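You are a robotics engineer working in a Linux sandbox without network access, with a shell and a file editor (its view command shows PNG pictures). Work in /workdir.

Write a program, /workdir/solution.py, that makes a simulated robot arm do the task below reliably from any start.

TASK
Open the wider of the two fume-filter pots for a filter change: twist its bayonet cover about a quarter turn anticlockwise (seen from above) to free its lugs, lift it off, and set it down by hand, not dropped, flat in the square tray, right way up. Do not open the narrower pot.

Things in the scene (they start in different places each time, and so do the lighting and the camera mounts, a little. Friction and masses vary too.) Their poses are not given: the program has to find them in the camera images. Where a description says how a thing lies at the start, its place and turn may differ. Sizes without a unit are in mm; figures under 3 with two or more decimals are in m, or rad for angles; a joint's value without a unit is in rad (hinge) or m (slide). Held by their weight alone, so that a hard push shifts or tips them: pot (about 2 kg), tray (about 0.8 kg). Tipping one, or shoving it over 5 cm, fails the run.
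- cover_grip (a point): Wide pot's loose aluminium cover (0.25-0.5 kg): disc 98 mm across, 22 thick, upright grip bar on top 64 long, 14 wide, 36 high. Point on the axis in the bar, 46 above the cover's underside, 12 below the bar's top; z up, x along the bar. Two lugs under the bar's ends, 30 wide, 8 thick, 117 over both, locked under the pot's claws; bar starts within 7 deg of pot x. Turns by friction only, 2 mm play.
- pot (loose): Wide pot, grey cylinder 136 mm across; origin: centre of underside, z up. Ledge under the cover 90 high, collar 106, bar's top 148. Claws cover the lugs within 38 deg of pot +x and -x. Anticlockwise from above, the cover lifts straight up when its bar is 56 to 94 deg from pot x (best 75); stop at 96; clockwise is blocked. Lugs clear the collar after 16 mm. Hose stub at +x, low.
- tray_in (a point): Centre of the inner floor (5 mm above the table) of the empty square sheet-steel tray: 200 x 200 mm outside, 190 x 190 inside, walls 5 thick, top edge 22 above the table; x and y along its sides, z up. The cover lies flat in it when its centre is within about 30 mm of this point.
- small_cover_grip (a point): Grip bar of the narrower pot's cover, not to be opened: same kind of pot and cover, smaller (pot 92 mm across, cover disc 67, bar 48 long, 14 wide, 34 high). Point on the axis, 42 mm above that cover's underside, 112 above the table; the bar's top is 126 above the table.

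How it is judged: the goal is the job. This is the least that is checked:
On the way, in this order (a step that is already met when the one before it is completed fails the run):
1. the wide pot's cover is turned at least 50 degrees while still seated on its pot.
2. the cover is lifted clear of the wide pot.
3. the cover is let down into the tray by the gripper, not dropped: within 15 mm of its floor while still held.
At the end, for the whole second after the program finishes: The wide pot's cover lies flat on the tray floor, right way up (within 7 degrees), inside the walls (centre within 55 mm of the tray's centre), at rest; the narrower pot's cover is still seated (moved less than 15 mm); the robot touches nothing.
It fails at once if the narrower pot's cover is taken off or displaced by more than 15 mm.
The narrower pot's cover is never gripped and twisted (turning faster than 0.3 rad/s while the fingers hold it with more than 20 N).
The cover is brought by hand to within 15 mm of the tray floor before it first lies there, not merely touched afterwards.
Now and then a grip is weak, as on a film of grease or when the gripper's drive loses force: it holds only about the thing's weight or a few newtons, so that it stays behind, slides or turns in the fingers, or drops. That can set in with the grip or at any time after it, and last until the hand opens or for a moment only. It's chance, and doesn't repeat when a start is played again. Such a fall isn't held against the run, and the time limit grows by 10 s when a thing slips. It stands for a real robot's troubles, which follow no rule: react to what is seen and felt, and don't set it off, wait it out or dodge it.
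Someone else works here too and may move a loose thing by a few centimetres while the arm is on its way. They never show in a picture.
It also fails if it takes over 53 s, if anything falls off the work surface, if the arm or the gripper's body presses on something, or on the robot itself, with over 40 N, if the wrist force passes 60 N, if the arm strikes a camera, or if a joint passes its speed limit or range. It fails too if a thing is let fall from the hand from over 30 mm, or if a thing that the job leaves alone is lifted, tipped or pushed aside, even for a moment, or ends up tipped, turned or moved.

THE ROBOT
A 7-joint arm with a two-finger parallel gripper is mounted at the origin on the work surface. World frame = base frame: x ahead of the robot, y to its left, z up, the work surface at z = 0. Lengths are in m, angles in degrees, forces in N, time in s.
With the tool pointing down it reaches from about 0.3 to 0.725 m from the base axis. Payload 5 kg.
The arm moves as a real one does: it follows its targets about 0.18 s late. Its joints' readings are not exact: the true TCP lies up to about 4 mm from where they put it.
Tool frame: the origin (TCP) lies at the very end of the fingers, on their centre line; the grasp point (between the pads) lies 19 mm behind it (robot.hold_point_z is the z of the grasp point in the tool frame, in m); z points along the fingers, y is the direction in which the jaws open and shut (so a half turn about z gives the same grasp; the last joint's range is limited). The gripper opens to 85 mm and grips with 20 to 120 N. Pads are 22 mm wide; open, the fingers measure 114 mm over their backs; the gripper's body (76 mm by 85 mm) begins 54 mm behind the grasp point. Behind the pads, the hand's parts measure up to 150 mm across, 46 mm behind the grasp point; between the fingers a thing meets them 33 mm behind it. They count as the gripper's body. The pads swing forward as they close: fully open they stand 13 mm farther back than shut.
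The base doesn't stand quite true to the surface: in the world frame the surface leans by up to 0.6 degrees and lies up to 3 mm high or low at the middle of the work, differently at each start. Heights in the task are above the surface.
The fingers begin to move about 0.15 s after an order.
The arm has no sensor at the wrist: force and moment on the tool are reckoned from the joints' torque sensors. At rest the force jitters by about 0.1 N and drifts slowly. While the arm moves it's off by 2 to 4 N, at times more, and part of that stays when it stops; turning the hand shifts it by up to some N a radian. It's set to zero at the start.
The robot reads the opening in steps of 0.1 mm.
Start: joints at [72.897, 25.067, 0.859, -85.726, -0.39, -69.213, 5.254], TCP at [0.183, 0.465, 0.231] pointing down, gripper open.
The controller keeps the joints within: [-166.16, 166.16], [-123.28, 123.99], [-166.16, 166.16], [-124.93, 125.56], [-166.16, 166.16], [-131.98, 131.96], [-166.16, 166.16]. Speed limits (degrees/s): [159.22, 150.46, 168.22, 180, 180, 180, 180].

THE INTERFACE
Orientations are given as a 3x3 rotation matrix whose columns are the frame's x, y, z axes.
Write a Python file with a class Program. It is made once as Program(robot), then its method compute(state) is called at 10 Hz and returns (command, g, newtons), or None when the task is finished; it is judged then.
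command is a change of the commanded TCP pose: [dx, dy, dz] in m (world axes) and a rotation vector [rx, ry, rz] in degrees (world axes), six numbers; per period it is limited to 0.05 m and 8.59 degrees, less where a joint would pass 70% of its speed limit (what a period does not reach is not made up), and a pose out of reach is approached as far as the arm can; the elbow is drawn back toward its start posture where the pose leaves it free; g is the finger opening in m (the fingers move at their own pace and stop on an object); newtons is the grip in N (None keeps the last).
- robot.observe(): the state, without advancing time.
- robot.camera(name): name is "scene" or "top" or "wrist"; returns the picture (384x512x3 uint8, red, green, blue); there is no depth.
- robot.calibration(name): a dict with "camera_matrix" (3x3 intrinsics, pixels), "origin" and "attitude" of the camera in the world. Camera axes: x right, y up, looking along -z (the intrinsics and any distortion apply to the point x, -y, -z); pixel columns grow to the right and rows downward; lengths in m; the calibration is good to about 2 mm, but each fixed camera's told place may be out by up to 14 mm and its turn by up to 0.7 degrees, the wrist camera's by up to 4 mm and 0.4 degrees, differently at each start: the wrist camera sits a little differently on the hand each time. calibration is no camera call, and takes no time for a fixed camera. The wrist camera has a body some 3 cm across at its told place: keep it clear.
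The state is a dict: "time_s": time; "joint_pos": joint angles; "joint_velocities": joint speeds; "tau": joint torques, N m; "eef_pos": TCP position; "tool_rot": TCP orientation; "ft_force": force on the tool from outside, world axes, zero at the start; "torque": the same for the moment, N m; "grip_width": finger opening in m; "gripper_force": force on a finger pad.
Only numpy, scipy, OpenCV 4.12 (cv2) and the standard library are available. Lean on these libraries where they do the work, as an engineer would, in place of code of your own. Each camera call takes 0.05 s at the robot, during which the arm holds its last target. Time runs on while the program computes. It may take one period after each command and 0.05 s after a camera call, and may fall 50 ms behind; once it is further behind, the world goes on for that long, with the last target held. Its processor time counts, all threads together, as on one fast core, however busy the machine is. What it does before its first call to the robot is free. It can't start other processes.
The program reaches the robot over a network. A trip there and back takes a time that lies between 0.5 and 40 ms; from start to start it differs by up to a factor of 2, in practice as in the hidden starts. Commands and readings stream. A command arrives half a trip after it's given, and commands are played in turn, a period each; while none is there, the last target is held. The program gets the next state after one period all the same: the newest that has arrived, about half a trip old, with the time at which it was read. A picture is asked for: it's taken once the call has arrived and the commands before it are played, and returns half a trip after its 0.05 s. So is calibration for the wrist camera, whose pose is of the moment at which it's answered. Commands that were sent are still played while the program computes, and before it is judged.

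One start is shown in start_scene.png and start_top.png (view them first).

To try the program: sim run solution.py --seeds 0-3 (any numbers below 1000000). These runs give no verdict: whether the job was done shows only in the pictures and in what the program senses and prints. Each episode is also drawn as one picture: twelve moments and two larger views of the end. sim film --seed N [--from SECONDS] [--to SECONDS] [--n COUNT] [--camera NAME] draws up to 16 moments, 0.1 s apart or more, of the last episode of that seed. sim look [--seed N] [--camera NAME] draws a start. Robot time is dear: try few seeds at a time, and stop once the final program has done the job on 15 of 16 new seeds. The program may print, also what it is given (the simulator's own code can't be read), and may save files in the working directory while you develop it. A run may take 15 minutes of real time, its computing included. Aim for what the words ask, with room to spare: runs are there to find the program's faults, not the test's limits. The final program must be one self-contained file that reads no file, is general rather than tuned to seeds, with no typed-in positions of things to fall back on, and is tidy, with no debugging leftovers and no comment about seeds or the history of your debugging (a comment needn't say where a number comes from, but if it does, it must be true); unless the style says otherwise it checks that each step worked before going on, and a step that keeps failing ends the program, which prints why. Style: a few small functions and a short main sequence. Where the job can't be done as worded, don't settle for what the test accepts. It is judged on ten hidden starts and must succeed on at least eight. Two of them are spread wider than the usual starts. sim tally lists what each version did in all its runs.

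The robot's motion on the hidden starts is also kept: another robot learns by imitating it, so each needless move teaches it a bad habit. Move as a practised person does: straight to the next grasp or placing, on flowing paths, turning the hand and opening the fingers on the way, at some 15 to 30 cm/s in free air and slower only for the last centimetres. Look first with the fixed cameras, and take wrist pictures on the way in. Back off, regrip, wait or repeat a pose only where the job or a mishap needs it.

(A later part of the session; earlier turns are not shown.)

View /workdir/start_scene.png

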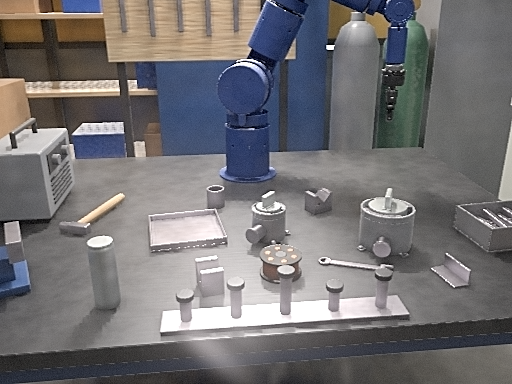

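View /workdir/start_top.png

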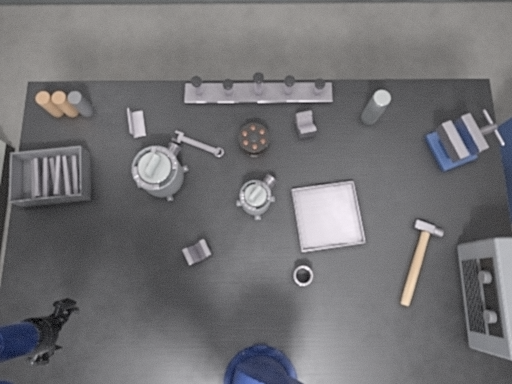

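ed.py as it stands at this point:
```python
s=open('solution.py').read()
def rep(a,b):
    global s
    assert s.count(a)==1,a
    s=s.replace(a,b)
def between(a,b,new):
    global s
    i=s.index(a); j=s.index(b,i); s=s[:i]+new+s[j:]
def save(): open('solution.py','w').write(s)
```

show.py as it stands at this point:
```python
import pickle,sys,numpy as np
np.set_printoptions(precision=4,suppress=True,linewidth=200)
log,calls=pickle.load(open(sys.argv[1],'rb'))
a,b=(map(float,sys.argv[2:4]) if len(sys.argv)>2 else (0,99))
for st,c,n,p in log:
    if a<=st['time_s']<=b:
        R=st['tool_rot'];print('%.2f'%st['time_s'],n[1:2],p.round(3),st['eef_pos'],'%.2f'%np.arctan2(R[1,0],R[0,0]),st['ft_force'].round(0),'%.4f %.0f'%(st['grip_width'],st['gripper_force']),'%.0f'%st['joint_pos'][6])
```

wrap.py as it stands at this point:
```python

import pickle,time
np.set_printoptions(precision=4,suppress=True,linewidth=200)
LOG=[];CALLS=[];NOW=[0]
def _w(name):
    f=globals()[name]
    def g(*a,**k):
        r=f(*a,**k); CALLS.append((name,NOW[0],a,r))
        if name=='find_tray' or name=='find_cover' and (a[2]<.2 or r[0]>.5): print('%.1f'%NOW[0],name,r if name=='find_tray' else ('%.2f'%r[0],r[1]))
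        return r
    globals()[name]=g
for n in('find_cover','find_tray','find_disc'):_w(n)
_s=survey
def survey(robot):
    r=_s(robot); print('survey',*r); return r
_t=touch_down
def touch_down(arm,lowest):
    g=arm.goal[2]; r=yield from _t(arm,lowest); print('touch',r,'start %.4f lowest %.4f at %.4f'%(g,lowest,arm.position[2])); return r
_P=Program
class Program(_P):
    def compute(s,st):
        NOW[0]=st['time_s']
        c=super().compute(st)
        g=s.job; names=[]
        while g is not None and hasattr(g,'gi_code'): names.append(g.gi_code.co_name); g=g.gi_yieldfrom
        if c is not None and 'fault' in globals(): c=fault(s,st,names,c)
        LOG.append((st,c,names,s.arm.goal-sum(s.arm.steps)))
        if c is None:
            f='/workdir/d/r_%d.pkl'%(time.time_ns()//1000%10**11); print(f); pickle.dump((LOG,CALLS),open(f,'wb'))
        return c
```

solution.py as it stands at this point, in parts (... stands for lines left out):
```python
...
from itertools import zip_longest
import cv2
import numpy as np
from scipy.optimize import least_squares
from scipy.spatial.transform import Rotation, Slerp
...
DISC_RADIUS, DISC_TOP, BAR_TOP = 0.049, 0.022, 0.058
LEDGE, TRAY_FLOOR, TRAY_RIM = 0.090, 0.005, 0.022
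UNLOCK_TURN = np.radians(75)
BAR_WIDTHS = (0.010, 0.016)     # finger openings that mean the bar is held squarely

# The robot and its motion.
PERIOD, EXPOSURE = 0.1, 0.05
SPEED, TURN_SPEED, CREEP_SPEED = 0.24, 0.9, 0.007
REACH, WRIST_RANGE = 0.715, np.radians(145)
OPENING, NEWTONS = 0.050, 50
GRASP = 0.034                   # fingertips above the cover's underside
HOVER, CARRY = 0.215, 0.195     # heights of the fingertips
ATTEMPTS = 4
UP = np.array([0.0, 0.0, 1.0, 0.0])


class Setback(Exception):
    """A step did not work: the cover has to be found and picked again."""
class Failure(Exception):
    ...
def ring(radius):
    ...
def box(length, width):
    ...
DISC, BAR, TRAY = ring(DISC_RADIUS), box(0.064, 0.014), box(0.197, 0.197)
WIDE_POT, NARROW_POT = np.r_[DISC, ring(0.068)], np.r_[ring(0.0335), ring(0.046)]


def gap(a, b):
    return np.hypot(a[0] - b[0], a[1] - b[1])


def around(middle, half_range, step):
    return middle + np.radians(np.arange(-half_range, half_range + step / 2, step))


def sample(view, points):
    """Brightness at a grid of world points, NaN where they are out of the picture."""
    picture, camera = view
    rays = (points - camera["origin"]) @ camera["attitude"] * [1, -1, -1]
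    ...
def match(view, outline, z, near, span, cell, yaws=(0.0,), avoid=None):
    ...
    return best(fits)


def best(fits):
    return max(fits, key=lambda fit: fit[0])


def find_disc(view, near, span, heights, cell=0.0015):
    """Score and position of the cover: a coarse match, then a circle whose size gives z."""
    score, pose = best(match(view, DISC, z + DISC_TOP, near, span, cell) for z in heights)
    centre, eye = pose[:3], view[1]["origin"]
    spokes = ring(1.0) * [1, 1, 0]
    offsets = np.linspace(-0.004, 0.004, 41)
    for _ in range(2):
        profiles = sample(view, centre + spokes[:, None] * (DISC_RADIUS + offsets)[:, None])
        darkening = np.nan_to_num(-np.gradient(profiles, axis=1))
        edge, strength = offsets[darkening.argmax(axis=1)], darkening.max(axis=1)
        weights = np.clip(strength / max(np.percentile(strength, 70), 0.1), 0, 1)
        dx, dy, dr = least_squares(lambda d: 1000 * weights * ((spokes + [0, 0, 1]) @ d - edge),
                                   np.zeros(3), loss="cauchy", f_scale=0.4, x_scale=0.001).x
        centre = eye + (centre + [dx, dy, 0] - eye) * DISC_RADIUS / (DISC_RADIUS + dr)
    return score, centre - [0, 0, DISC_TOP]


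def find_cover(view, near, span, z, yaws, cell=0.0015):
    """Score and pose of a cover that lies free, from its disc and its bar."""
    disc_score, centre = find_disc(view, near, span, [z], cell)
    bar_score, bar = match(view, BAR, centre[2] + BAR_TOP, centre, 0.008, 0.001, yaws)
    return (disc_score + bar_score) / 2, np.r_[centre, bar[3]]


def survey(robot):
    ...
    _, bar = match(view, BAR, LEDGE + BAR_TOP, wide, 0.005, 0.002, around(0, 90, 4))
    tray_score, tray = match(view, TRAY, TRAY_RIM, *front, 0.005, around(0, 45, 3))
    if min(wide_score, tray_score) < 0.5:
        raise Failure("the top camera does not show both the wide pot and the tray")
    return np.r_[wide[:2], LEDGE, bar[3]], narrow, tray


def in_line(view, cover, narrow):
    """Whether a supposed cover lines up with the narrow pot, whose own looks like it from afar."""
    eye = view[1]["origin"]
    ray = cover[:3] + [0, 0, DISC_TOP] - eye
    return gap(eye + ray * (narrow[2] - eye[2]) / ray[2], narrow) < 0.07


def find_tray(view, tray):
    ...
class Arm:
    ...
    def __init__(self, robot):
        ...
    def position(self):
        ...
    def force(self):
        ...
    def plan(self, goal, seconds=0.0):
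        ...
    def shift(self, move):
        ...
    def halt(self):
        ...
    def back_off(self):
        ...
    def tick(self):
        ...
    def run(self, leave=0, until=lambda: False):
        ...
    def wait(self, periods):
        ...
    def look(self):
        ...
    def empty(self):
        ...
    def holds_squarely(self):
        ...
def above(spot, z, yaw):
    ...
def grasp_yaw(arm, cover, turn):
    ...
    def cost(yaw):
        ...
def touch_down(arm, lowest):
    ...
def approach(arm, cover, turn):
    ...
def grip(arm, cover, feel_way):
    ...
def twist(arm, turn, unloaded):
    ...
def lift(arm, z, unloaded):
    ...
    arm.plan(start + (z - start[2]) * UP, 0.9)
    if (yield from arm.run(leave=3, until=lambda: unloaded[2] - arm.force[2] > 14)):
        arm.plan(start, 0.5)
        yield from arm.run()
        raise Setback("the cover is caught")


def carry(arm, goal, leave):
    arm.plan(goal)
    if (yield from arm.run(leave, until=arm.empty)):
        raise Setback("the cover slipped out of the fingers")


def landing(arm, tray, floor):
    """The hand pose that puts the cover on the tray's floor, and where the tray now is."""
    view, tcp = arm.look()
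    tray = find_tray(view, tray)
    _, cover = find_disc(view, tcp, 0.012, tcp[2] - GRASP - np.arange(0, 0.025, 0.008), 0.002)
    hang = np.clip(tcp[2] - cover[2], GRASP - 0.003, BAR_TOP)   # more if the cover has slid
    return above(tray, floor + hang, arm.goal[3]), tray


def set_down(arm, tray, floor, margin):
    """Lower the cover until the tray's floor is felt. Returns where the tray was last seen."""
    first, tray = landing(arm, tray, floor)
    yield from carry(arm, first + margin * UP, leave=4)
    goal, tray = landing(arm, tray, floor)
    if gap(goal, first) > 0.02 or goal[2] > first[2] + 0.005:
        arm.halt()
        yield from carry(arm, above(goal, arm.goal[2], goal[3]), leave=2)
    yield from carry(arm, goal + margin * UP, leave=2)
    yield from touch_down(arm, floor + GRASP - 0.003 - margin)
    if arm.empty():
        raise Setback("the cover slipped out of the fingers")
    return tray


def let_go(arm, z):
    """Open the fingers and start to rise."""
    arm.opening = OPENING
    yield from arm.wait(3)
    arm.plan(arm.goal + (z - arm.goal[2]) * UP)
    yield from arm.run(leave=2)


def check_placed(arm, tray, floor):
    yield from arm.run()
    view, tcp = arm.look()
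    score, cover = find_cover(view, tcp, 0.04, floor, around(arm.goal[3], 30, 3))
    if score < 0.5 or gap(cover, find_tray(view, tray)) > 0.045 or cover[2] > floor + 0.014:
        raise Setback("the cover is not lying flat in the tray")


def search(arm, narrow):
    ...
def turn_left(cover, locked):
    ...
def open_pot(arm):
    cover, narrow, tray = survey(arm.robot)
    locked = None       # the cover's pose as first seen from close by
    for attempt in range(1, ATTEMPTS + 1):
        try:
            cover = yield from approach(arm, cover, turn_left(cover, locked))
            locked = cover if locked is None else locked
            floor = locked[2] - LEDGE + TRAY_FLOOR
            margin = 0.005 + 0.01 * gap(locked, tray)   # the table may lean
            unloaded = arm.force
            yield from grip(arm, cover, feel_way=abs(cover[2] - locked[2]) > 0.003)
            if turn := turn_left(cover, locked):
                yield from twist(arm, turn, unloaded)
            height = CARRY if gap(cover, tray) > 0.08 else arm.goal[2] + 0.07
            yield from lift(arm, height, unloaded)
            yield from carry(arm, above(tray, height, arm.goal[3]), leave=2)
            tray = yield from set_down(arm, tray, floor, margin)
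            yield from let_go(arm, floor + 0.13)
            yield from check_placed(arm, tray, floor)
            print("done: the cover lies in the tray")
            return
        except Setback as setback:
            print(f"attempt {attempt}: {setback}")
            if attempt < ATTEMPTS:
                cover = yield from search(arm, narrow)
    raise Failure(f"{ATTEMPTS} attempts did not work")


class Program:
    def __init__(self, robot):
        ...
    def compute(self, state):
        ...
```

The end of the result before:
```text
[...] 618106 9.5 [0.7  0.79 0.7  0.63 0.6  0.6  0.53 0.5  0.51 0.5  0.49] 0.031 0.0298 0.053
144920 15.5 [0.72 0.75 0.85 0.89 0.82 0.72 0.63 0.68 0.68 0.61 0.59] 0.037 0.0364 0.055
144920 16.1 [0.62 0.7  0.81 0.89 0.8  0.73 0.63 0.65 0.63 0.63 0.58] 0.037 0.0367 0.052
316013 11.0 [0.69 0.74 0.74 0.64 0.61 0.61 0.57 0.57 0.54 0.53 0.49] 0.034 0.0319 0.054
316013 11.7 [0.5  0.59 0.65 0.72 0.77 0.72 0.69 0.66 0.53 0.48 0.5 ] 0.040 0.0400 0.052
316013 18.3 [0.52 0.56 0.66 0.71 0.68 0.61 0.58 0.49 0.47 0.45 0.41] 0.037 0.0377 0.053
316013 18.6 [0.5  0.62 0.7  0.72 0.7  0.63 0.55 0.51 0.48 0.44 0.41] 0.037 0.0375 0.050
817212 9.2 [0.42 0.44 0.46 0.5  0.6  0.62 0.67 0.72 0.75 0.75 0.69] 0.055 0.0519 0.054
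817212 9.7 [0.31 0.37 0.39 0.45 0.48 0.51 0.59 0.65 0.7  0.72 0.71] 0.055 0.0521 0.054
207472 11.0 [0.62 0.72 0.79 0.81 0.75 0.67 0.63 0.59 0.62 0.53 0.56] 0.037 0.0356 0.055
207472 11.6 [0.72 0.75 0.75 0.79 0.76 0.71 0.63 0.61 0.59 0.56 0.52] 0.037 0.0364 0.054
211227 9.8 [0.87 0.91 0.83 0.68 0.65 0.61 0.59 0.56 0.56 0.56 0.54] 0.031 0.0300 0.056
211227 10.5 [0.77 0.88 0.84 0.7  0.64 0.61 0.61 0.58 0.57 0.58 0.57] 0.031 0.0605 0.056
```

```bash
cd /workdir; python3 - <<'E'
from ed import *
rep("OPENING, NEWTONS = 0.050, 50","OPENING, ASTRIDE, NEWTONS = 0.050, 0.026, 30")
between("def find_disc","    spokes",'''def find_disc(view, near, span, z, cell):
    """Score and position of the cover: a coarse match, then a circle whose size gives z."""
    score, pose = match(view, DISC, z + DISC_TOP, near, span, cell)
    centre, eye = pose[:3], view[1]["origin"]
''')
rep("span, [z], cell)","span, z, cell)")
rep("def in_line(",'''def find_hang(view, tcp, yaw):
    """How far the held cover's underside is below the fingertips: more if it has slid."""
    visible = DISC[DISC[:, 0] > -0.012]
    _, disc = best(match(view, visible, tcp[2] - hang + DISC_TOP, tcp, 0.005, 0.001, [yaw])
                   for hang in np.arange(GRASP - 0.003, BAR_TOP + 0.001, 0.003))
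    return tcp[2] - disc[2] + DISC_TOP


def in_line(''')
between("    _, cover = find_disc(view, tcp","def set_down",'''    yaw = arm.goal[3]
    return above(tray, floor + find_hang(view, tcp, yaw), yaw), tray


''')
between("def grip(","def twist",'''def straddle(arm, cover, feel_way):
    """Come down astride the bar, feeling the way if the cover may lie askew."""
    grasp = cover + (GRASP - 0.002) * UP
    if feel_way:
        arm.plan(grasp + 0.012 * UP, 0.5)
        yield from touch_down(arm, grasp[2] + 0.003)
        return
    arm.plan(grasp, 0.6)
    unloaded = arm.force[2]
    if (yield from arm.run(until=lambda: arm.force[2] - unloaded > 10)):
        arm.back_off()
        raise Setback("the fingers came down on something")


def grip(arm):
    """Clamp the bar once the hand has stopped sinking, lest it press hard on the cover."""
    arm.shift(0.003 * UP)
    arm.opening = ASTRIDE
    for _ in range(12):
        height = arm.position[2]
        yield arm.tick()
        if height - arm.position[2] < 0.0003 and arm.state["grip_width"] < OPENING - 0.01:
            break
    for _ in range(2):
        arm.opening = 0.0
        for _ in range(8):
            yield arm.tick()
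            if arm.holds_squarely() and arm.state["gripper_force"] > NEWTONS / 2:
                return
        arm.opening = OPENING
        yield from arm.wait(4)
    raise Setback("no firm grip on the bar")


''')
rep("yield from grip(arm, cover, feel_way=abs(cover[2] - locked[2]) > 0.003)\n","yield from straddle(arm, cover, feel_way=abs(cover[2] - locked[2]) > 0.003)\n            yield from grip(arm)\n")
save()
E
sed -i "s/'find_tray','find_disc')/'find_tray','find_hang')/; s/if name=='find_tray' or/if name=='find_hang': print('hang %.3f'%r)\n        if name=='find_tray' or/" wrap.py
cat solution.py wrap.py f0.py > dev.py; (sim run dev.py --seeds 202-203; sim run dev.py --seeds 8) | tee o.txt; for f in $(grep -o 'd/r_.*pkl' o.txt); do python3 show.py $f | awk '/grip|twist/' | head -17;  python3 show.py $f | grep let_go | head -3; echo; done
```

```text
seed 202: ran (21.71 s, 0.54 s of it while the program computed)
  peaks (forces smoothed over 0.04 s; joint_speed as a share of its limit): {'wrist_N': 28.39, 'joint_speed': 0.38}
  printed:
    survey [ 0.605  -0.365   0.09    0.2443] [0.515 0.035 0.09  0.   ] [0.455  0.23   0.022  0.1571]
    0.0 approach
    4.3 find_cover ('0.76', array([ 0.5961, -0.3611,  0.0851,  0.2443]))
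    4.9 find_cover ('0.74', array([ 0.5955, -0.3608,  0.0856,  0.2443]))
    4.9 straddle
    5.6 grip
    6.7 twist
    8.3 lift
    8.9 carry
    attempt 1: the cover slipped out of the fingers
    9.0 search
    10.0 find_cover ('0.82', array([ 0.5944, -0.3635,  0.0843, -1.5708]))
    10.0 find_cover ('0.80', array([ 0.5945, -0.3634,  0.0843, -1.5708]))
    10.0 find_cover ('0.67', array([ 0.5848, -0.3498,  0.1212, -1.5708]))
    10.0 approach
    10.8 find_cover ('0.83', array([ 0.5946, -0.3635,  0.0841,  1.5184]))
    11.4 find_cover ('0.80', array([ 0.5945, -0.3637,  0.0847,  1.5533]))
    11.4 straddle
    12.1 grip
    12.7 lift
    13.3 carry
    16.0 find_tray [0.443  0.242  0.022  0.1047]
    hang 0.037
    16.0 set_down
    16.7 find_tray [0.443  0.242  0.022  0.1571]
    hang 0.037
    touch None start 0.0486 lowest 0.0205 at 0.0348
    19.3 let_go
    20.1 check_placed
    20.3 find_cover ('0.81', array([ 0.4428,  0.2404, -0.0006,  1.6057]))
    20.3 find_tray [0.443  0.242  0.022  0.1571]
    done: the cover lies in the tray
    /workdir/d/r_24963895078.pkl
seed 203: ran (14.97 s, 0.18 s of it while the program computed)
  peaks (forces smoothed over 0.04 s; joint_speed as a share of its limit): {'wrist_N': 13.37, 'joint_speed': 0.35}; upsets: ['tray was moved 23 mm at 10.4 s']
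  printed:
    survey [ 0.42   -0.2275  0.09   -0.384 ] [0.535 0.035 0.09  0.   ] [ 0.605   0.225   0.022  -0.2094]
    0.0 approach
    3.5 find_cover ('0.77', array([ 0.4223, -0.2497,  0.0869, -0.4363]))
    4.1 find_cover ('0.67', array([ 0.4211, -0.249 ,  0.0854, -0.4014]))
    4.1 straddle
    4.8 grip
    5.5 twist
    7.1 lift
    7.7 carry
    10.0 find_tray [ 0.609   0.205   0.022  -0.2094]
    hang 0.034
    10.0 set_down
    10.7 find_tray [ 0.601   0.221   0.022  -0.2094]
    hang 0.034
    touch None start 0.0445 lowest 0.0213 at 0.0344
    12.6 let_go
    13.4 check_placed
    13.6 find_cover ('0.72', array([ 0.6006,  0.2197, -0.0019,  0.9076]))
    13.6 find_tray [ 0.605   0.221   0.022  -0.2094]
    done: the cover lies in the tray
    /workdir/d/r_24922273108.pkl
seed 202 drawn, picture: /workdir/pics/film_38_202.png
seed 203 drawn, picture: /workdir/pics/film_38_203.png
2 run
seed 8: ran (15.07 s, 0.3 s of it while the program computed)
  peaks (forces smoothed over 0.04 s; joint_speed as a share of its limit): {'wrist_N': 15.35, 'joint_speed': 0.37}; upsets: ['tray was moved 16 mm at 9.8 s']
  printed:
    survey [0.505  0.3425 0.09   0.384 ] [0.4775 0.     0.09   0.    ] [ 0.54   -0.35    0.022  -0.1047]
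    0.0 approach
    1.9 find_cover ('0.82', array([0.5021, 0.349 , 0.0906, 0.4363]))
    2.6 find_cover ('0.71', array([0.5013, 0.3492, 0.0897, 0.4014]))
    2.6 straddle
    3.2 grip
    4.1 twist
    5.7 lift
    6.3 carry
    9.4 find_tray [ 0.544  -0.338   0.022  -0.1047]
    hang 0.034
    9.4 set_down
    10.1 find_tray [ 0.552  -0.326   0.022  -0.1047]
    hang 0.037
    touch None start 0.0537 lowest 0.0237 at 0.0406
    12.7 let_go
    13.5 check_placed
    13.7 find_cover ('0.75', array([ 0.5521, -0.3268,  0.0046,  1.7628]))
    13.7 find_tray [ 0.556  -0.326   0.022  -0.1047]
    done: the cover lies in the tray
    /workdir/d/r_25000621958.pkl
seed 8 drawn, picture: /workdir/pics/film_39_8.png
1 run
5.57 ['grip'] [ 0.596 -0.361  0.121  0.244] [ 0.5961 -0.362   0.1337] 0.24 [1. 1. 0.] 0.0500 0 -40
5.67 ['grip'] [ 0.596 -0.361  0.121  0.244] [ 0.5945 -0.3632  0.1263] 0.24 [ 0.  2. -0.] 0.0500 0 -39
5.77 ['grip'] [ 0.596 -0.361  0.121  0.244] [ 0.5943 -0.3619  0.1218] 0.24 [-0.  1.  1.] 0.0453 0 -39
5.87 ['grip'] [ 0.596 -0.361  0.121  0.244] [ 0.5956 -0.3608  0.1209] 0.24 [1. 0. 1.] 0.0305 0 -39
5.97 ['grip'] [ 0.596 -0.361  0.121  0.244] [ 0.5957 -0.3604  0.1199] 0.24 [1. 0. 1.] 0.0260 0 -39
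6.07 ['grip'] [ 0.596 -0.361  0.121  0.244] [ 0.595  -0.3604  0.1189] 0.24 [ 1. -1.  0.] 0.0260 0 -39
6.17 ['grip'] [ 0.596 -0.361  0.121  0.244] [ 0.5947 -0.3603  0.1179] 0.24 [ 1. -1. -0.] 0.0260 0 -39
6.27 ['grip'] [ 0.596 -0.361  0.121  0.244] [ 0.5946 -0.36    0.1171] 0.24 [ 1. -0. -1.] 0.0260 0 -39
6.37 ['grip'] [ 0.596 -0.361  0.121  0.244] [ 0.5949 -0.36    0.1179] 0.24 [ 0. -0. -1.] 0.0260 0 -39
6.47 ['grip'] [ 0.596 -0.361  0.121  0.244] [ 0.5953 -0.3603  0.1196] 0.24 [ 0.  0. -1.] 0.0260 0 -39
6.57 ['grip'] [ 0.596 -0.361  0.121  0.244] [ 0.5956 -0.3605  0.1208] 0.24 [ 1.  1. -1.] 0.0213 0 -38
6.67 ['twist'] [ 0.596 -0.361  0.121  0.261] [ 0.5957 -0.3606  0.1212] 0.24 [-0.  1. -2.] 0.0135 31 -38
6.77 ['twist'] [ 0.596 -0.361  0.121  0.308] [ 0.5957 -0.3606  0.1211] 0.24 [1. 1. 2.] 0.0135 32 -38
6.87 ['twist'] [ 0.596 -0.361  0.121  0.38 ] [ 0.5955 -0.3606  0.1211] 0.25 [1. 1. 2.] 0.0135 32 -39
6.97 ['twist'] [ 0.596 -0.361  0.121  0.474] [ 0.5956 -0.3608  0.1211] 0.28 [-1.  1.  3.] 0.0135 32 -40
7.07 ['twist'] [ 0.596 -0.361  0.121  0.584] [ 0.5956 -0.3609  0.121 ] 0.33 [-1.  1.  2.] 0.0135 32 -43
7.17 ['twist'] [ 0.596 -0.361  0.121  0.705] [ 0.5957 -0.3608  0.121 ] 0.41 [-0.  1.  3.] 0.0135 32 -47
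19.34 ['let_go'] [0.443 0.242 0.036 1.553] [0.4434 0.2423 0.0348] 1.55 [-6. -1. 19.] 0.0135 39 -54
19.44 ['let_go'] [0.443 0.242 0.036 1.553] [0.4435 0.2423 0.0348] 1.55 [-9. -1. 30.] 0.0135 41 -54
19.54 ['let_go'] [0.443 0.242 0.036 1.553] [0.4436 0.2424 0.0348] 1.55 [-1.  0. -1.] 0.0182 0 -54

4.78 ['grip'] [ 0.421 -0.249  0.12  -0.401] [ 0.4213 -0.2483  0.1278] -0.41 [-1.  2.  1.] 0.0500 0 -10
4.88 ['grip'] [ 0.421 -0.249  0.12  -0.401] [ 0.4204 -0.2482  0.1207] -0.41 [-0.  2. -1.] 0.0500 0 -10
4.98 ['grip'] [ 0.421 -0.249  0.12  -0.401] [ 0.4201 -0.2483  0.1186] -0.40 [-0.  3. -1.] 0.0453 0 -10
5.08 ['grip'] [ 0.421 -0.249  0.12  -0.401] [ 0.42   -0.2485  0.1176] -0.40 [-0.  2. -1.] 0.0305 0 -10
5.18 ['grip'] [ 0.421 -0.249  0.12  -0.401] [ 0.42   -0.2486  0.1177] -0.40 [-1.  2. -1.] 0.0260 0 -10
5.28 ['grip'] [ 0.421 -0.249  0.12  -0.401] [ 0.4205 -0.2484  0.1189] -0.40 [-1.  3. -1.] 0.0260 0 -10
5.38 ['grip'] [ 0.421 -0.249  0.12  -0.401] [ 0.4211 -0.2485  0.1202] -0.40 [-1.  2. -1.] 0.0213 0 -9
5.48 ['twist'] [ 0.421 -0.249  0.12  -0.385] [ 0.4212 -0.2485  0.1208] -0.40 [ 0.  3. -5.] 0.0136 33 -9
5.58 ['twist'] [ 0.421 -0.249  0.12  -0.338] [ 0.4212 -0.2484  0.1207] -0.40 [-0.  5.  1.] 0.0136 34 -9
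5.68 ['twist'] [ 0.421 -0.249  0.12  -0.265] [ 0.4211 -0.2486  0.1207] -0.40 [-1.  4. -1.] 0.0136 34 -9
5.78 ['twist'] [ 0.421 -0.249  0.12  -0.172] [ 0.4209 -0.249   0.1207] -0.36 [-2.  2. -1.] 0.0136 34 -10
5.88 ['twist'] [ 0.421 -0.249  0.12  -0.062] [ 0.4208 -0.249   0.1206] -0.31 [-2.  2. -2.] 0.0136 34 -13
5.98 ['twist'] [ 0.421 -0.249  0.12   0.059] [ 0.4209 -0.2489  0.1207] -0.24 [-2.  3. -2.] 0.0136 33 -16
6.08 ['twist'] [ 0.421 -0.249  0.12   0.188] [ 0.4209 -0.2489  0.1207] -0.14 [-1.  2. -1.] 0.0136 33 -21
6.18 ['twist'] [ 0.421 -0.249  0.12   0.318] [ 0.4209 -0.2488  0.1207] -0.03 [-2.  2. -2.] 0.0136 34 -26
6.28 ['twist'] [ 0.421 -0.249  0.12   0.447] [ 0.421  -0.2488  0.1207] 0.09 [-3.  4. -2.] 0.0136 33 -32
6.38 ['twist'] [ 0.421 -0.249  0.12   0.568] [ 0.421  -0.2487  0.1207] 0.22 [-2.  2. -2.] 0.0136 33 -38
12.62 ['let_go'] [0.601 0.221 0.035 0.908] [0.6001 0.2209 0.0344] 0.91 [-1.  3.  4.] 0.0136 34 -22
12.72 ['let_go'] [0.601 0.221 0.035 0.908] [0.6001 0.221  0.0343] 0.91 [-2.  4. 13.] 0.0136 36 -22
12.82 ['let_go'] [0.601 0.221 0.035 0.908] [0.5999 0.2209 0.0342] 0.91 [-1.  1. -1.] 0.0183 0 -22

3.23 ['grip'] [0.501 0.349 0.125 0.401] [0.5013 0.349  0.1318] 0.41 [0. 3. 0.] 0.0500 0 16
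3.33 ['grip'] [0.501 0.349 0.125 0.401] [0.5008 0.3488 0.1248] 0.41 [-0.  3. -1.] 0.0500 0 16
3.43 ['grip'] [0.501 0.349 0.125 0.401] [0.5007 0.3488 0.1231] 0.40 [-2.  3. -0.] 0.0453 0 16
3.53 ['grip'] [0.501 0.349 0.125 0.401] [0.501  0.3492 0.1227] 0.40 [-1.  3.  0.] 0.0305 0 16
3.63 ['grip'] [0.501 0.349 0.125 0.401] [0.5008 0.349  0.122 ] 0.40 [-1.  3. -0.] 0.0260 0 16
3.73 ['grip'] [0.501 0.349 0.125 0.401] [0.5005 0.3487 0.1214] 0.40 [-0.  4. -1.] 0.0260 0 17
3.83 ['grip'] [0.501 0.349 0.125 0.401] [0.5008 0.3489 0.1225] 0.40 [-0.  4. -1.] 0.0260 0 17
3.93 ['grip'] [0.501 0.349 0.125 0.401] [0.5012 0.3493 0.1241] 0.40 [-0.  4. -1.] 0.0260 0 17
4.03 ['grip'] [0.501 0.349 0.125 0.401] [0.5014 0.3495 0.125 ] 0.40 [-1.  4. -1.] 0.0213 0 17
4.13 ['twist'] [0.501 0.349 0.125 0.418] [0.5016 0.3495 0.1253] 0.40 [-1.  3. -4.] 0.0135 31 17
4.23 ['twist'] [0.501 0.349 0.125 0.465] [0.5015 0.3495 0.1252] 0.40 [-1.  5.  2.] 0.0135 32 17
4.33 ['twist'] [0.501 0.349 0.125 0.538] [0.5015 0.3493 0.1252] 0.41 [-0.  4.  3.] 0.0135 32 17
4.43 ['twist'] [0.501 0.349 0.125 0.631] [0.5018 0.3493 0.1252] 0.44 [-1.  4.  5.] 0.0135 32 15
4.53 ['twist'] [0.501 0.349 0.125 0.741] [0.5018 0.3493 0.1252] 0.49 [-1.  3.  4.] 0.0135 32 13
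4.63 ['twist'] [0.501 0.349 0.125 0.862] [0.5017 0.3493 0.1252] 0.57 [-1.  3.  4.] 0.0135 32 9
4.73 ['twist'] [0.501 0.349 0.125 0.991] [0.5016 0.3494 0.1251] 0.66 [-1.  3.  3.] 0.0135 32 4
4.83 ['twist'] [0.501 0.349 0.125 1.121] [0.5015 0.3494 0.1251] 0.77 [0. 4. 1.] 0.0135 32 -1
12.66 ['let_go'] [ 0.552 -0.326  0.042  1.71 ] [ 0.5522 -0.3261  0.0406] 1.71 [ 2.  2. 14.] 0.0135 33 -120
12.76 ['let_go'] [ 0.552 -0.326  0.042  1.71 ] [ 0.5523 -0.3263  0.0406] 1.71 [ 2.  2. 15.] 0.0135 34 -120
12.86 ['let_go'] [ 0.552 -0.326  0.042  1.71 ] [ 0.5522 -0.3263  0.0405] 1.71 [ 3. -1. -0.] 0.0182 0 -120
```

```bash
cd /workdir; python3 show.py d/r_24963895078.pkl 7.9 9.1; echo; python3 show.py d/r_24963895078.pkl 12.6 13.6
python3 - <<'E'
from ed import *
rep("HOVER, CARRY =","LEAST_HANG = GRASP - 0.003      # the same, at the deepest that a grip turns out\nHOVER, CARRY =")
rep("np.arange(GRASP - 0.003, BAR_TOP","np.arange(LEAST_HANG, BAR_TOP")
rep("floor + GRASP - 0.003 - margin","floor + LEAST_HANG - margin")
rep("def carry(arm, goal, leave):\n",'def carry(arm, goal, leave):\n    """Move toward goal with the cover, making sure that it stays in the fingers."""\n')
rep("def check_placed(arm, tray, floor):\n",'def check_placed(arm, tray, floor):\n    """Finish rising, and see that the cover lies on the tray\'s floor, bar up."""\n')
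rep("def around(middle, half_range, step):\n",'def around(middle, half_range, step):\n    """Yaws on both sides of middle; the range and the step are in degrees."""\n')
rep('"""Whether a supposed cover lines up with the narrow pot, whose own looks like it from afar."""','"""Whether a supposed cover is in line with the narrow pot, and so may be that pot\'s."""')
save()
E
sim run solution.py --seeds 300-307
```

```text
7.97 ['twist'] [ 0.596 -0.361  0.121  1.537] [ 0.5966 -0.3607  0.1211] 1.34 [ 2. -3. -1.] 0.0135 32 -96
8.07 ['twist'] [ 0.596 -0.361  0.121  1.553] [ 0.5966 -0.3608  0.1212] 1.42 [ 1. -2. -1.] 0.0135 32 -101
8.17 ['twist'] [ 0.596 -0.361  0.121  1.553] [ 0.5966 -0.3607  0.1213] 1.49 [ 1. -1. -2.] 0.0135 32 -104
8.27 ['lift'] [ 0.596 -0.361  0.123  1.553] [ 0.5967 -0.3606  0.1213] 1.52 [ 1. -1. -2.] 0.0135 32 -107
8.37 ['lift'] [ 0.596 -0.361  0.13   1.553] [ 0.5967 -0.3606  0.1212] 1.54 [ 1. -1. -2.] 0.0135 32 -108
8.47 ['lift'] [ 0.596 -0.361  0.14   1.553] [ 0.5967 -0.3606  0.1213] 1.55 [ 1. -1. -2.] 0.0135 32 -108
8.57 ['lift'] [ 0.596 -0.361  0.152  1.553] [ 0.5965 -0.3603  0.1228] 1.55 [-0.  0. -4.] 0.0135 30 -108
8.67 ['lift'] [ 0.596 -0.361  0.164  1.553] [ 0.5951 -0.3609  0.1308] 1.55 [-1.  1. -3.] 0.0133 29 -109
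8.77 ['lift'] [ 0.596 -0.361  0.176  1.553] [ 0.5952 -0.3623  0.143 ] 1.55 [-2. -0. -4.] 0.0128 29 -109
8.87 ['carry'] [ 0.595 -0.359  0.186  1.553] [ 0.5956 -0.3622  0.1559] 1.55 [-2.  2. -2.] 0.0017 0 -109
8.97 ['search'] [ 0.595 -0.359  0.186  1.553] [ 0.5952 -0.3627  0.1684] 1.55 [-2.  1. -0.] 0.0000 0 -109
9.07 ['search'] [ 0.595 -0.359  0.186  1.553] [ 0.5946 -0.3625  0.1789] 1.55 [-3.  1.  0.] 0.0000 0 -109

12.61 ['grip'] [ 0.595 -0.364  0.12   1.553] [ 0.5936 -0.3624  0.1184] 1.55 [-1.  2.  0.] 0.0213 0 -111
12.71 ['lift'] [ 0.595 -0.364  0.122  1.553] [ 0.5942 -0.3626  0.1186] 1.55 [-0.  1.  5.] 0.0135 37 -111
12.81 ['lift'] [ 0.595 -0.364  0.129  1.553] [ 0.594  -0.3626  0.1187] 1.55 [0. 1. 1.] 0.0135 37 -111
12.91 ['lift'] [ 0.595 -0.364  0.139  1.553] [ 0.595  -0.3631  0.1195] 1.55 [-2.  2. -4.] 0.0135 36 -111
13.01 ['lift'] [ 0.595 -0.364  0.151  1.553] [ 0.5948 -0.3635  0.1221] 1.55 [-2.  2. -3.] 0.0135 36 -111
13.11 ['lift'] [ 0.595 -0.364  0.164  1.553] [ 0.5938 -0.3639  0.1278] 1.55 [ 3.  3. -4.] 0.0135 36 -111
13.21 ['lift'] [ 0.595 -0.364  0.175  1.553] [ 0.5921 -0.3652  0.1395] 1.55 [-3.  2. -4.] 0.0135 36 -111
13.31 ['carry'] [ 0.594 -0.362  0.185  1.553] [ 0.5928 -0.3651  0.1539] 1.55 [-2.  2. -5.] 0.0135 36 -111
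13.41 ['carry'] [ 0.593 -0.356  0.192  1.553] [ 0.5947 -0.3637  0.1676] 1.55 [-1.  2. -4.] 0.0135 36 -111
13.51 ['carry'] [ 0.59  -0.346  0.195  1.553] [ 0.5954 -0.3624  0.1784] 1.55 [-2.  1. -4.] 0.0135 36 -111
seed 300: ran (12.57 s, 0.18 s of it while the program computed)
  peaks (forces smoothed over 0.04 s; joint_speed as a share of its limit): {'wrist_N': 12.5, 'joint_speed': 0.36}; upsets: ['tray was moved 15 mm at 7.7 s']
  printed:
    done: the cover lies in the tray
seed 301: ran (14.42 s, 0.15 s of it while the program computed)
  peaks (forces smoothed over 0.04 s; joint_speed as a share of its limit): {'wrist_N': 17.22, 'joint_speed': 0.36}; upsets: ['tray was moved 23 mm at 8.8 s']
  printed:
    done: the cover lies in the tray
seed 302: ran (14.52 s, 0.27 s of it while the program computed)
  peaks (forces smoothed over 0.04 s; joint_speed as a share of its limit): {'wrist_N': 26.32, 'joint_speed': 0.37}; upsets: ['tray was moved 35 mm at 2.3 s']
  printed:
    done: the cover lies in the tray
seed 303: ran (13.76 s, 0.46 s of it while the program computed)
  peaks (forces smoothed over 0.04 s; joint_speed as a share of its limit): {'wrist_N': 24.6, 'joint_speed': 0.36}
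  printed:
    done: the cover lies in the tray
seed 304: ran (17.35 s, 0.19 s of it while the program computed)
  peaks (forces smoothed over 0.04 s; joint_speed as a share of its limit): {'wrist_N': 9.39, 'joint_speed': 0.37}
  printed:
    done: the cover lies in the tray
seed 305: ran (14.87 s, 0.18 s of it while the program computed)
  peaks (forces smoothed over 0.04 s; joint_speed as a share of its limit): {'wrist_N': 20.39, 'joint_speed': 0.36}; upsets: ['tray was moved 32 mm at 9.0 s']
  printed:
    done: the cover lies in the tray
seed 306: ran (12.01 s, 0.22 s of it while the program computed)
  peaks (forces smoothed over 0.04 s; joint_speed as a share of its limit): {'wrist_N': 27.36, 'joint_speed': 0.36}; upsets: ['tray was moved 31 mm at 2.5 s']
  printed:
    done: the cover lies in the tray
seed 307: ran (13.41 s, 0.22 s of it while the program computed)
  peaks (forces smoothed over 0.04 s; joint_speed as a share of its limit): {'wrist_N': 28.53, 'joint_speed': 0.36}
  printed:
    done: the cover lies in the tray
seed 300 drawn, picture: /workdir/pics/film_47_300.png
seed 301 drawn, picture: /workdir/pics/film_47_301.png
seed 302 drawn, picture: /workdir/pics/film_47_302.png
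seed 303 drawn, picture: /workdir/pics/film_47_303.png
seed 304 drawn, picture: /workdir/pics/film_47_304.png
seed 305 drawn, picture: /workdir/pics/film_47_305.png
seed 306 drawn, picture: /workdir/pics/film_47_306.png
seed 307 drawn, picture: /workdir/pics/film_47_307.png
8 run
```

```bash
cd /workdir; sim run solution.py --seeds 308-315; python3 - <<'E'
import cv2,glob,numpy as np
o=[]
for s in range(300,316):
    im=cv2.imread(sorted(glob.glob(f'pics/film_*_{s}.png'))[-1])[675:]
    im=cv2.resize(im,None,fx=.55,fy=.55,interpolation=cv2.INTER_AREA); cv2.putText(im,str(s),(5,35),0,.7,(0,255,255),2); o.append(im)
o+=[o[0]*0]*2
cv2.imwrite('m.png',np.vstack([np.hstack(o[i:i+3]) for i in range(0,18,3)]))
E
sim tally
```

View /workdir/m.png

```text
seed 308: ran (14.77 s, 0.18 s of it while the program computed)
  peaks (forces smoothed over 0.04 s; joint_speed as a share of its limit): {'wrist_N': 7.71, 'joint_speed': 0.38}; upsets: ['tray was moved 21 mm at 9.1 s']
  printed:
    done: the cover lies in the tray
seed 309: ran (14.78 s, 0.2 s of it while the program computed)
  peaks (forces smoothed over 0.04 s; joint_speed as a share of its limit): {'wrist_N': 17.2, 'joint_speed': 0.36}
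  printed:
    done: the cover lies in the tray
seed 310: ran (13.47 s, 0.2 s of it while the program computed)
  peaks (forces smoothed over 0.04 s; joint_speed as a share of its limit): {'wrist_N': 41.07, 'joint_speed': 0.37}
  printed:
    done: the cover lies in the tray
seed 311: ran (14.55 s, 0.15 s of it while the program computed)
  peaks (forces smoothed over 0.04 s; joint_speed as a share of its limit): {'wrist_N': 8.61, 'joint_speed': 0.36}
  printed:
    done: the cover lies in the tray
seed 312: ran (17.2 s, 0.2 s of it while the program computed)
  peaks (forces smoothed over 0.04 s; joint_speed as a share of its limit): {'wrist_N': 20.36, 'joint_speed': 0.38}; upsets: ['tray was moved 31 mm at 11.4 s']
  printed:
    done: the cover lies in the tray
seed 313: ran (17.32 s, 0.62 s of it while the program computed)
  peaks (forces smoothed over 0.04 s; joint_speed as a share of its limit): {'wrist_N': 15.41, 'joint_speed': 0.37}; upsets: ['tray was moved 16 mm at 11.9 s']
  printed:
    attempt 1: the cover slipped out of the fingers
    done: the cover lies in the tray
seed 314: ran (14.39 s, 0.19 s of it while the program computed)
  peaks (forces smoothed over 0.04 s; joint_speed as a share of its limit): {'wrist_N': 15.65, 'joint_speed': 0.36}; upsets: ['tray was moved 18 mm at 8.6 s']
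  printed:
    done: the cover lies in the tray
seed 315: ran (15.21 s, 0.22 s of it while the program computed)
  peaks (forces smoothed over 0.04 s; joint_speed as a share of its limit): {'wrist_N': 16.12, 'joint_speed': 0.37}
  printed:
    done: the cover lies in the tray
seed 308 drawn, picture: /workdir/pics/film_55_308.png
seed 309 drawn, picture: /workdir/pics/film_55_309.png
seed 310 drawn, picture: /workdir/pics/film_55_310.png
seed 311 drawn, picture: /workdir/pics/film_55_311.png
seed 312 drawn, picture: /workdir/pics/film_55_312.png
seed 313 drawn, picture: /workdir/pics/film_55_313.png
seed 314 drawn, picture: /workdir/pics/film_55_314.png
seed 315 drawn, picture: /workdir/pics/film_55_315.png
8 run
versions 1-3: 7 runs
version 4, dev.py: 4 runs, on seeds 2-5; peak wrist force 30 N, highest fall 0 mm, largest shift of a thing to be left alone 0 mm
version 5, dev.py: 6 runs, on seeds 6-11; peak wrist force 51 N, highest fall 0 mm, largest shift of a thing to be left alone 0 mm
version 6, dev.py: 2 runs, on seeds 8-9; peak wrist force 14 N, highest fall 0 mm, largest shift of a thing to be left alone 0 mm
version 7, dev.py: 2 runs, on seeds 12-13; peak wrist force 33 N, highest fall 109 mm, largest shift of a thing to be left alone 0 mm
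version 8, dev.py: 2 runs, on seeds 6,11; peak wrist force 71 N, highest fall 122 mm, largest shift of a thing to be left alone 3 mm
version 9, dev.py: 1 runs, on seeds 11; peak wrist force 20 N, highest fall 49 mm, largest shift of a thing to be left alone 0 mm
version 10, dev.py: 1 runs, on seeds 14; peak wrist force 20 N, highest fall 94 mm, largest shift of a thing to be left alone 0 mm
version 11, dev.py: 1 runs, on seeds 15; peak wrist force 16 N, highest fall 1 mm, largest shift of a thing to be left alone 0 mm
version 12, solution.py: 8 runs, on seeds 200-207; peak wrist force 49 N, highest fall 0 mm, largest shift of a thing to be left alone 0 mm
version 13, dev.py: 2 runs, on seeds 202-203; peak wrist force 54 N, highest fall 0 mm, largest shift of a thing to be left alone 0 mm
version 14, dev.py: 3 runs, on seeds 8,202-203; peak wrist force 28 N, highest fall 0 mm, largest shift of a thing to be left alone 0 mm
version 15, solution.py as it stands: 16 runs, on seeds 300-315; peak wrist force 41 N, highest fall 2 mm, largest shift of a thing to be left alone 0 mm
```

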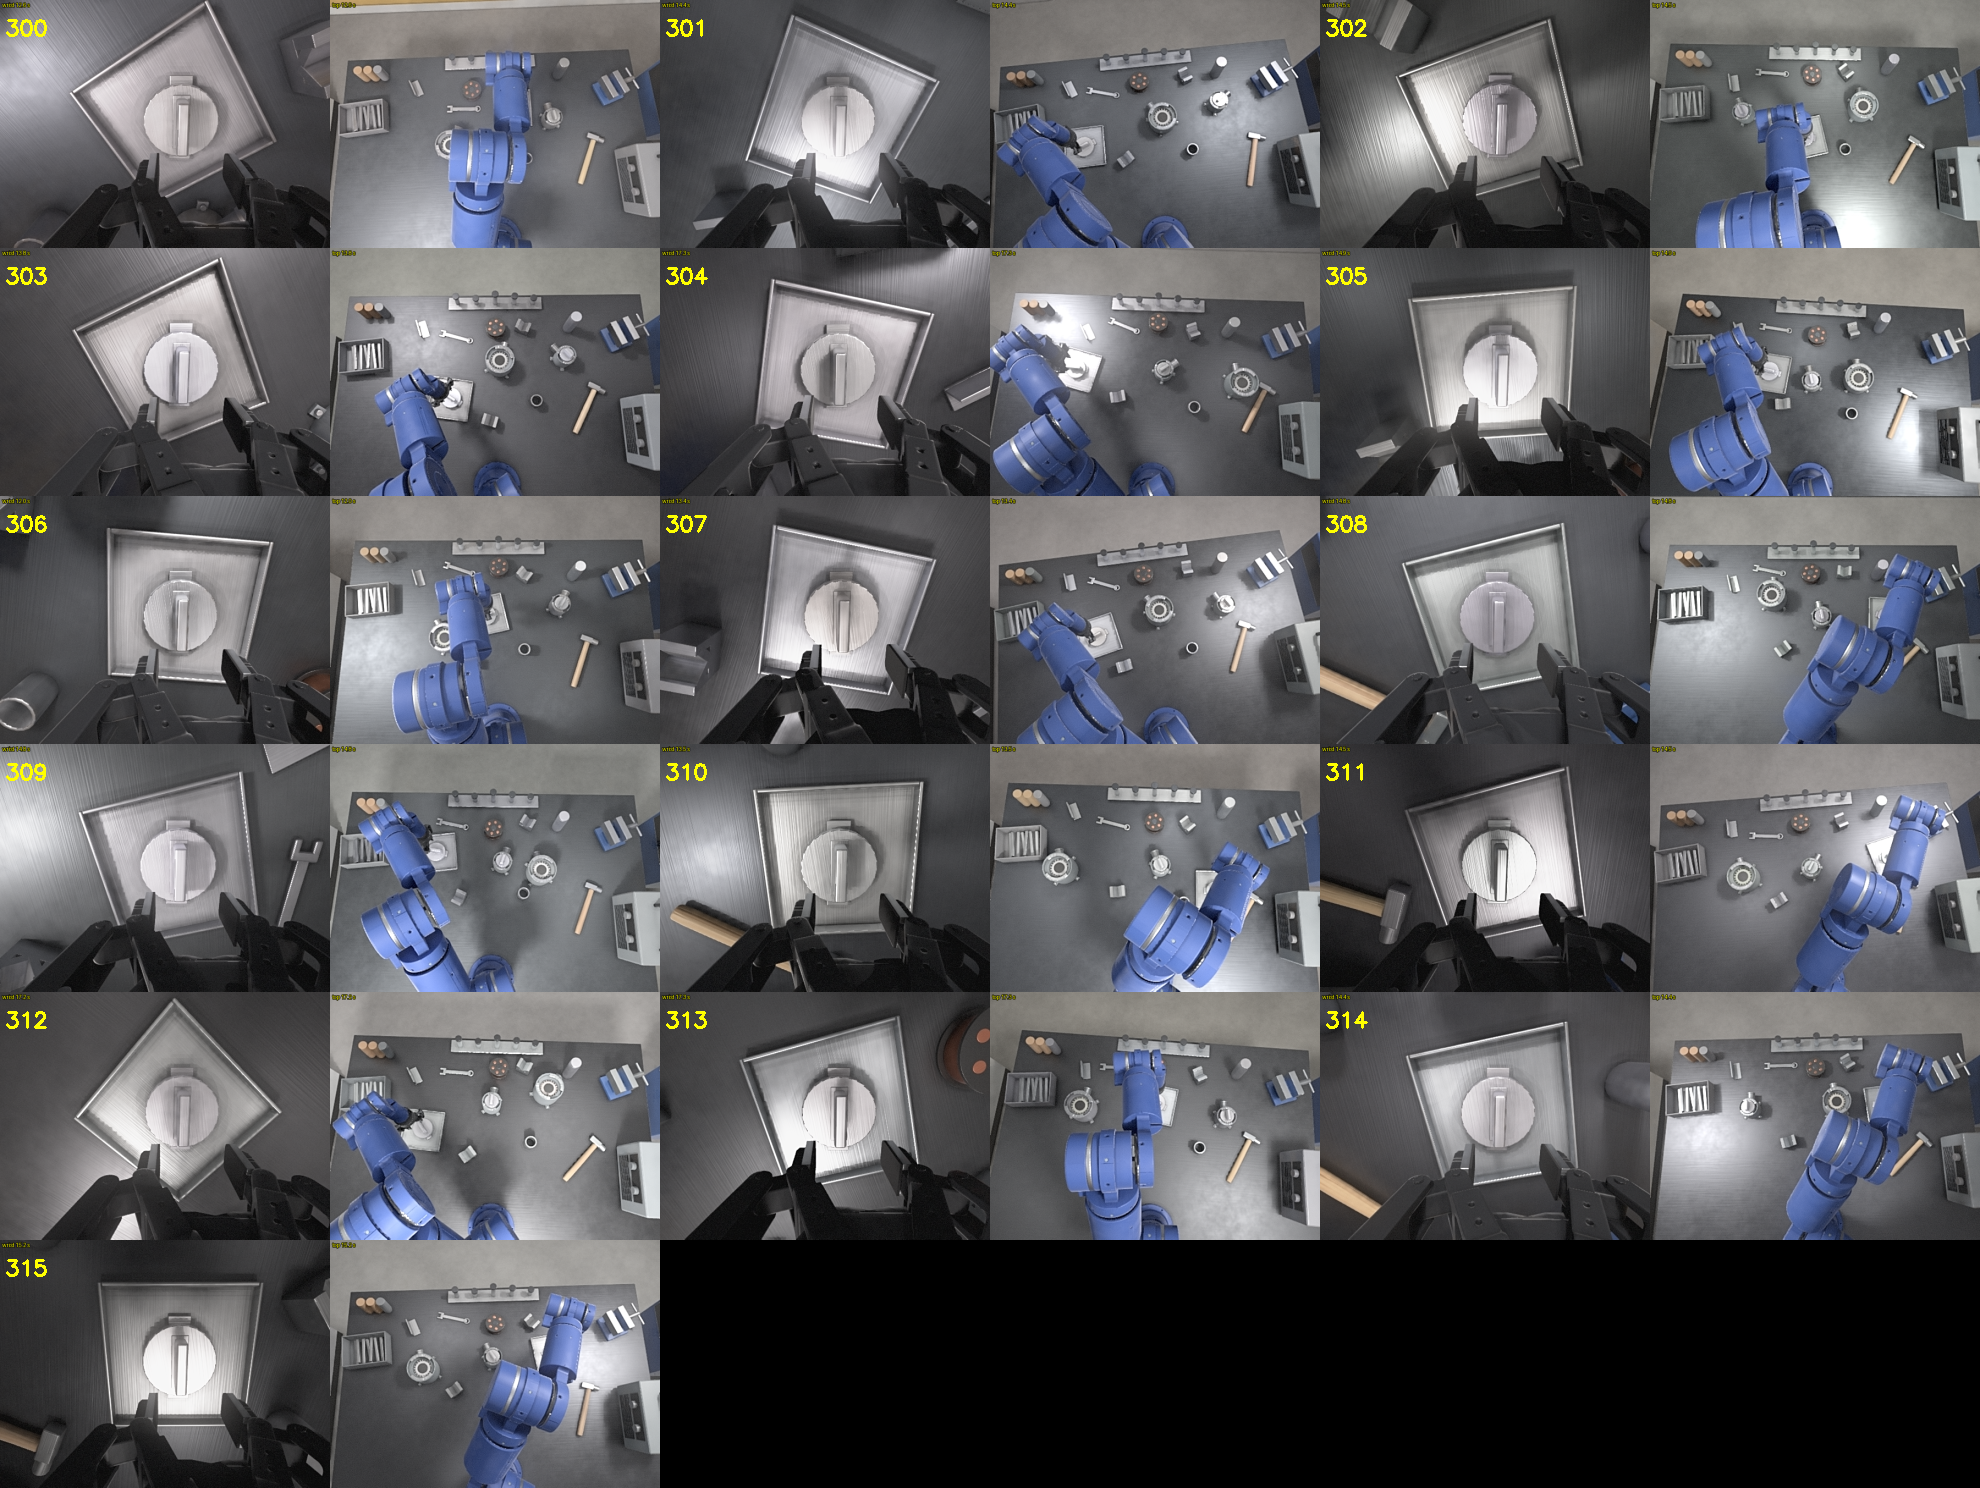

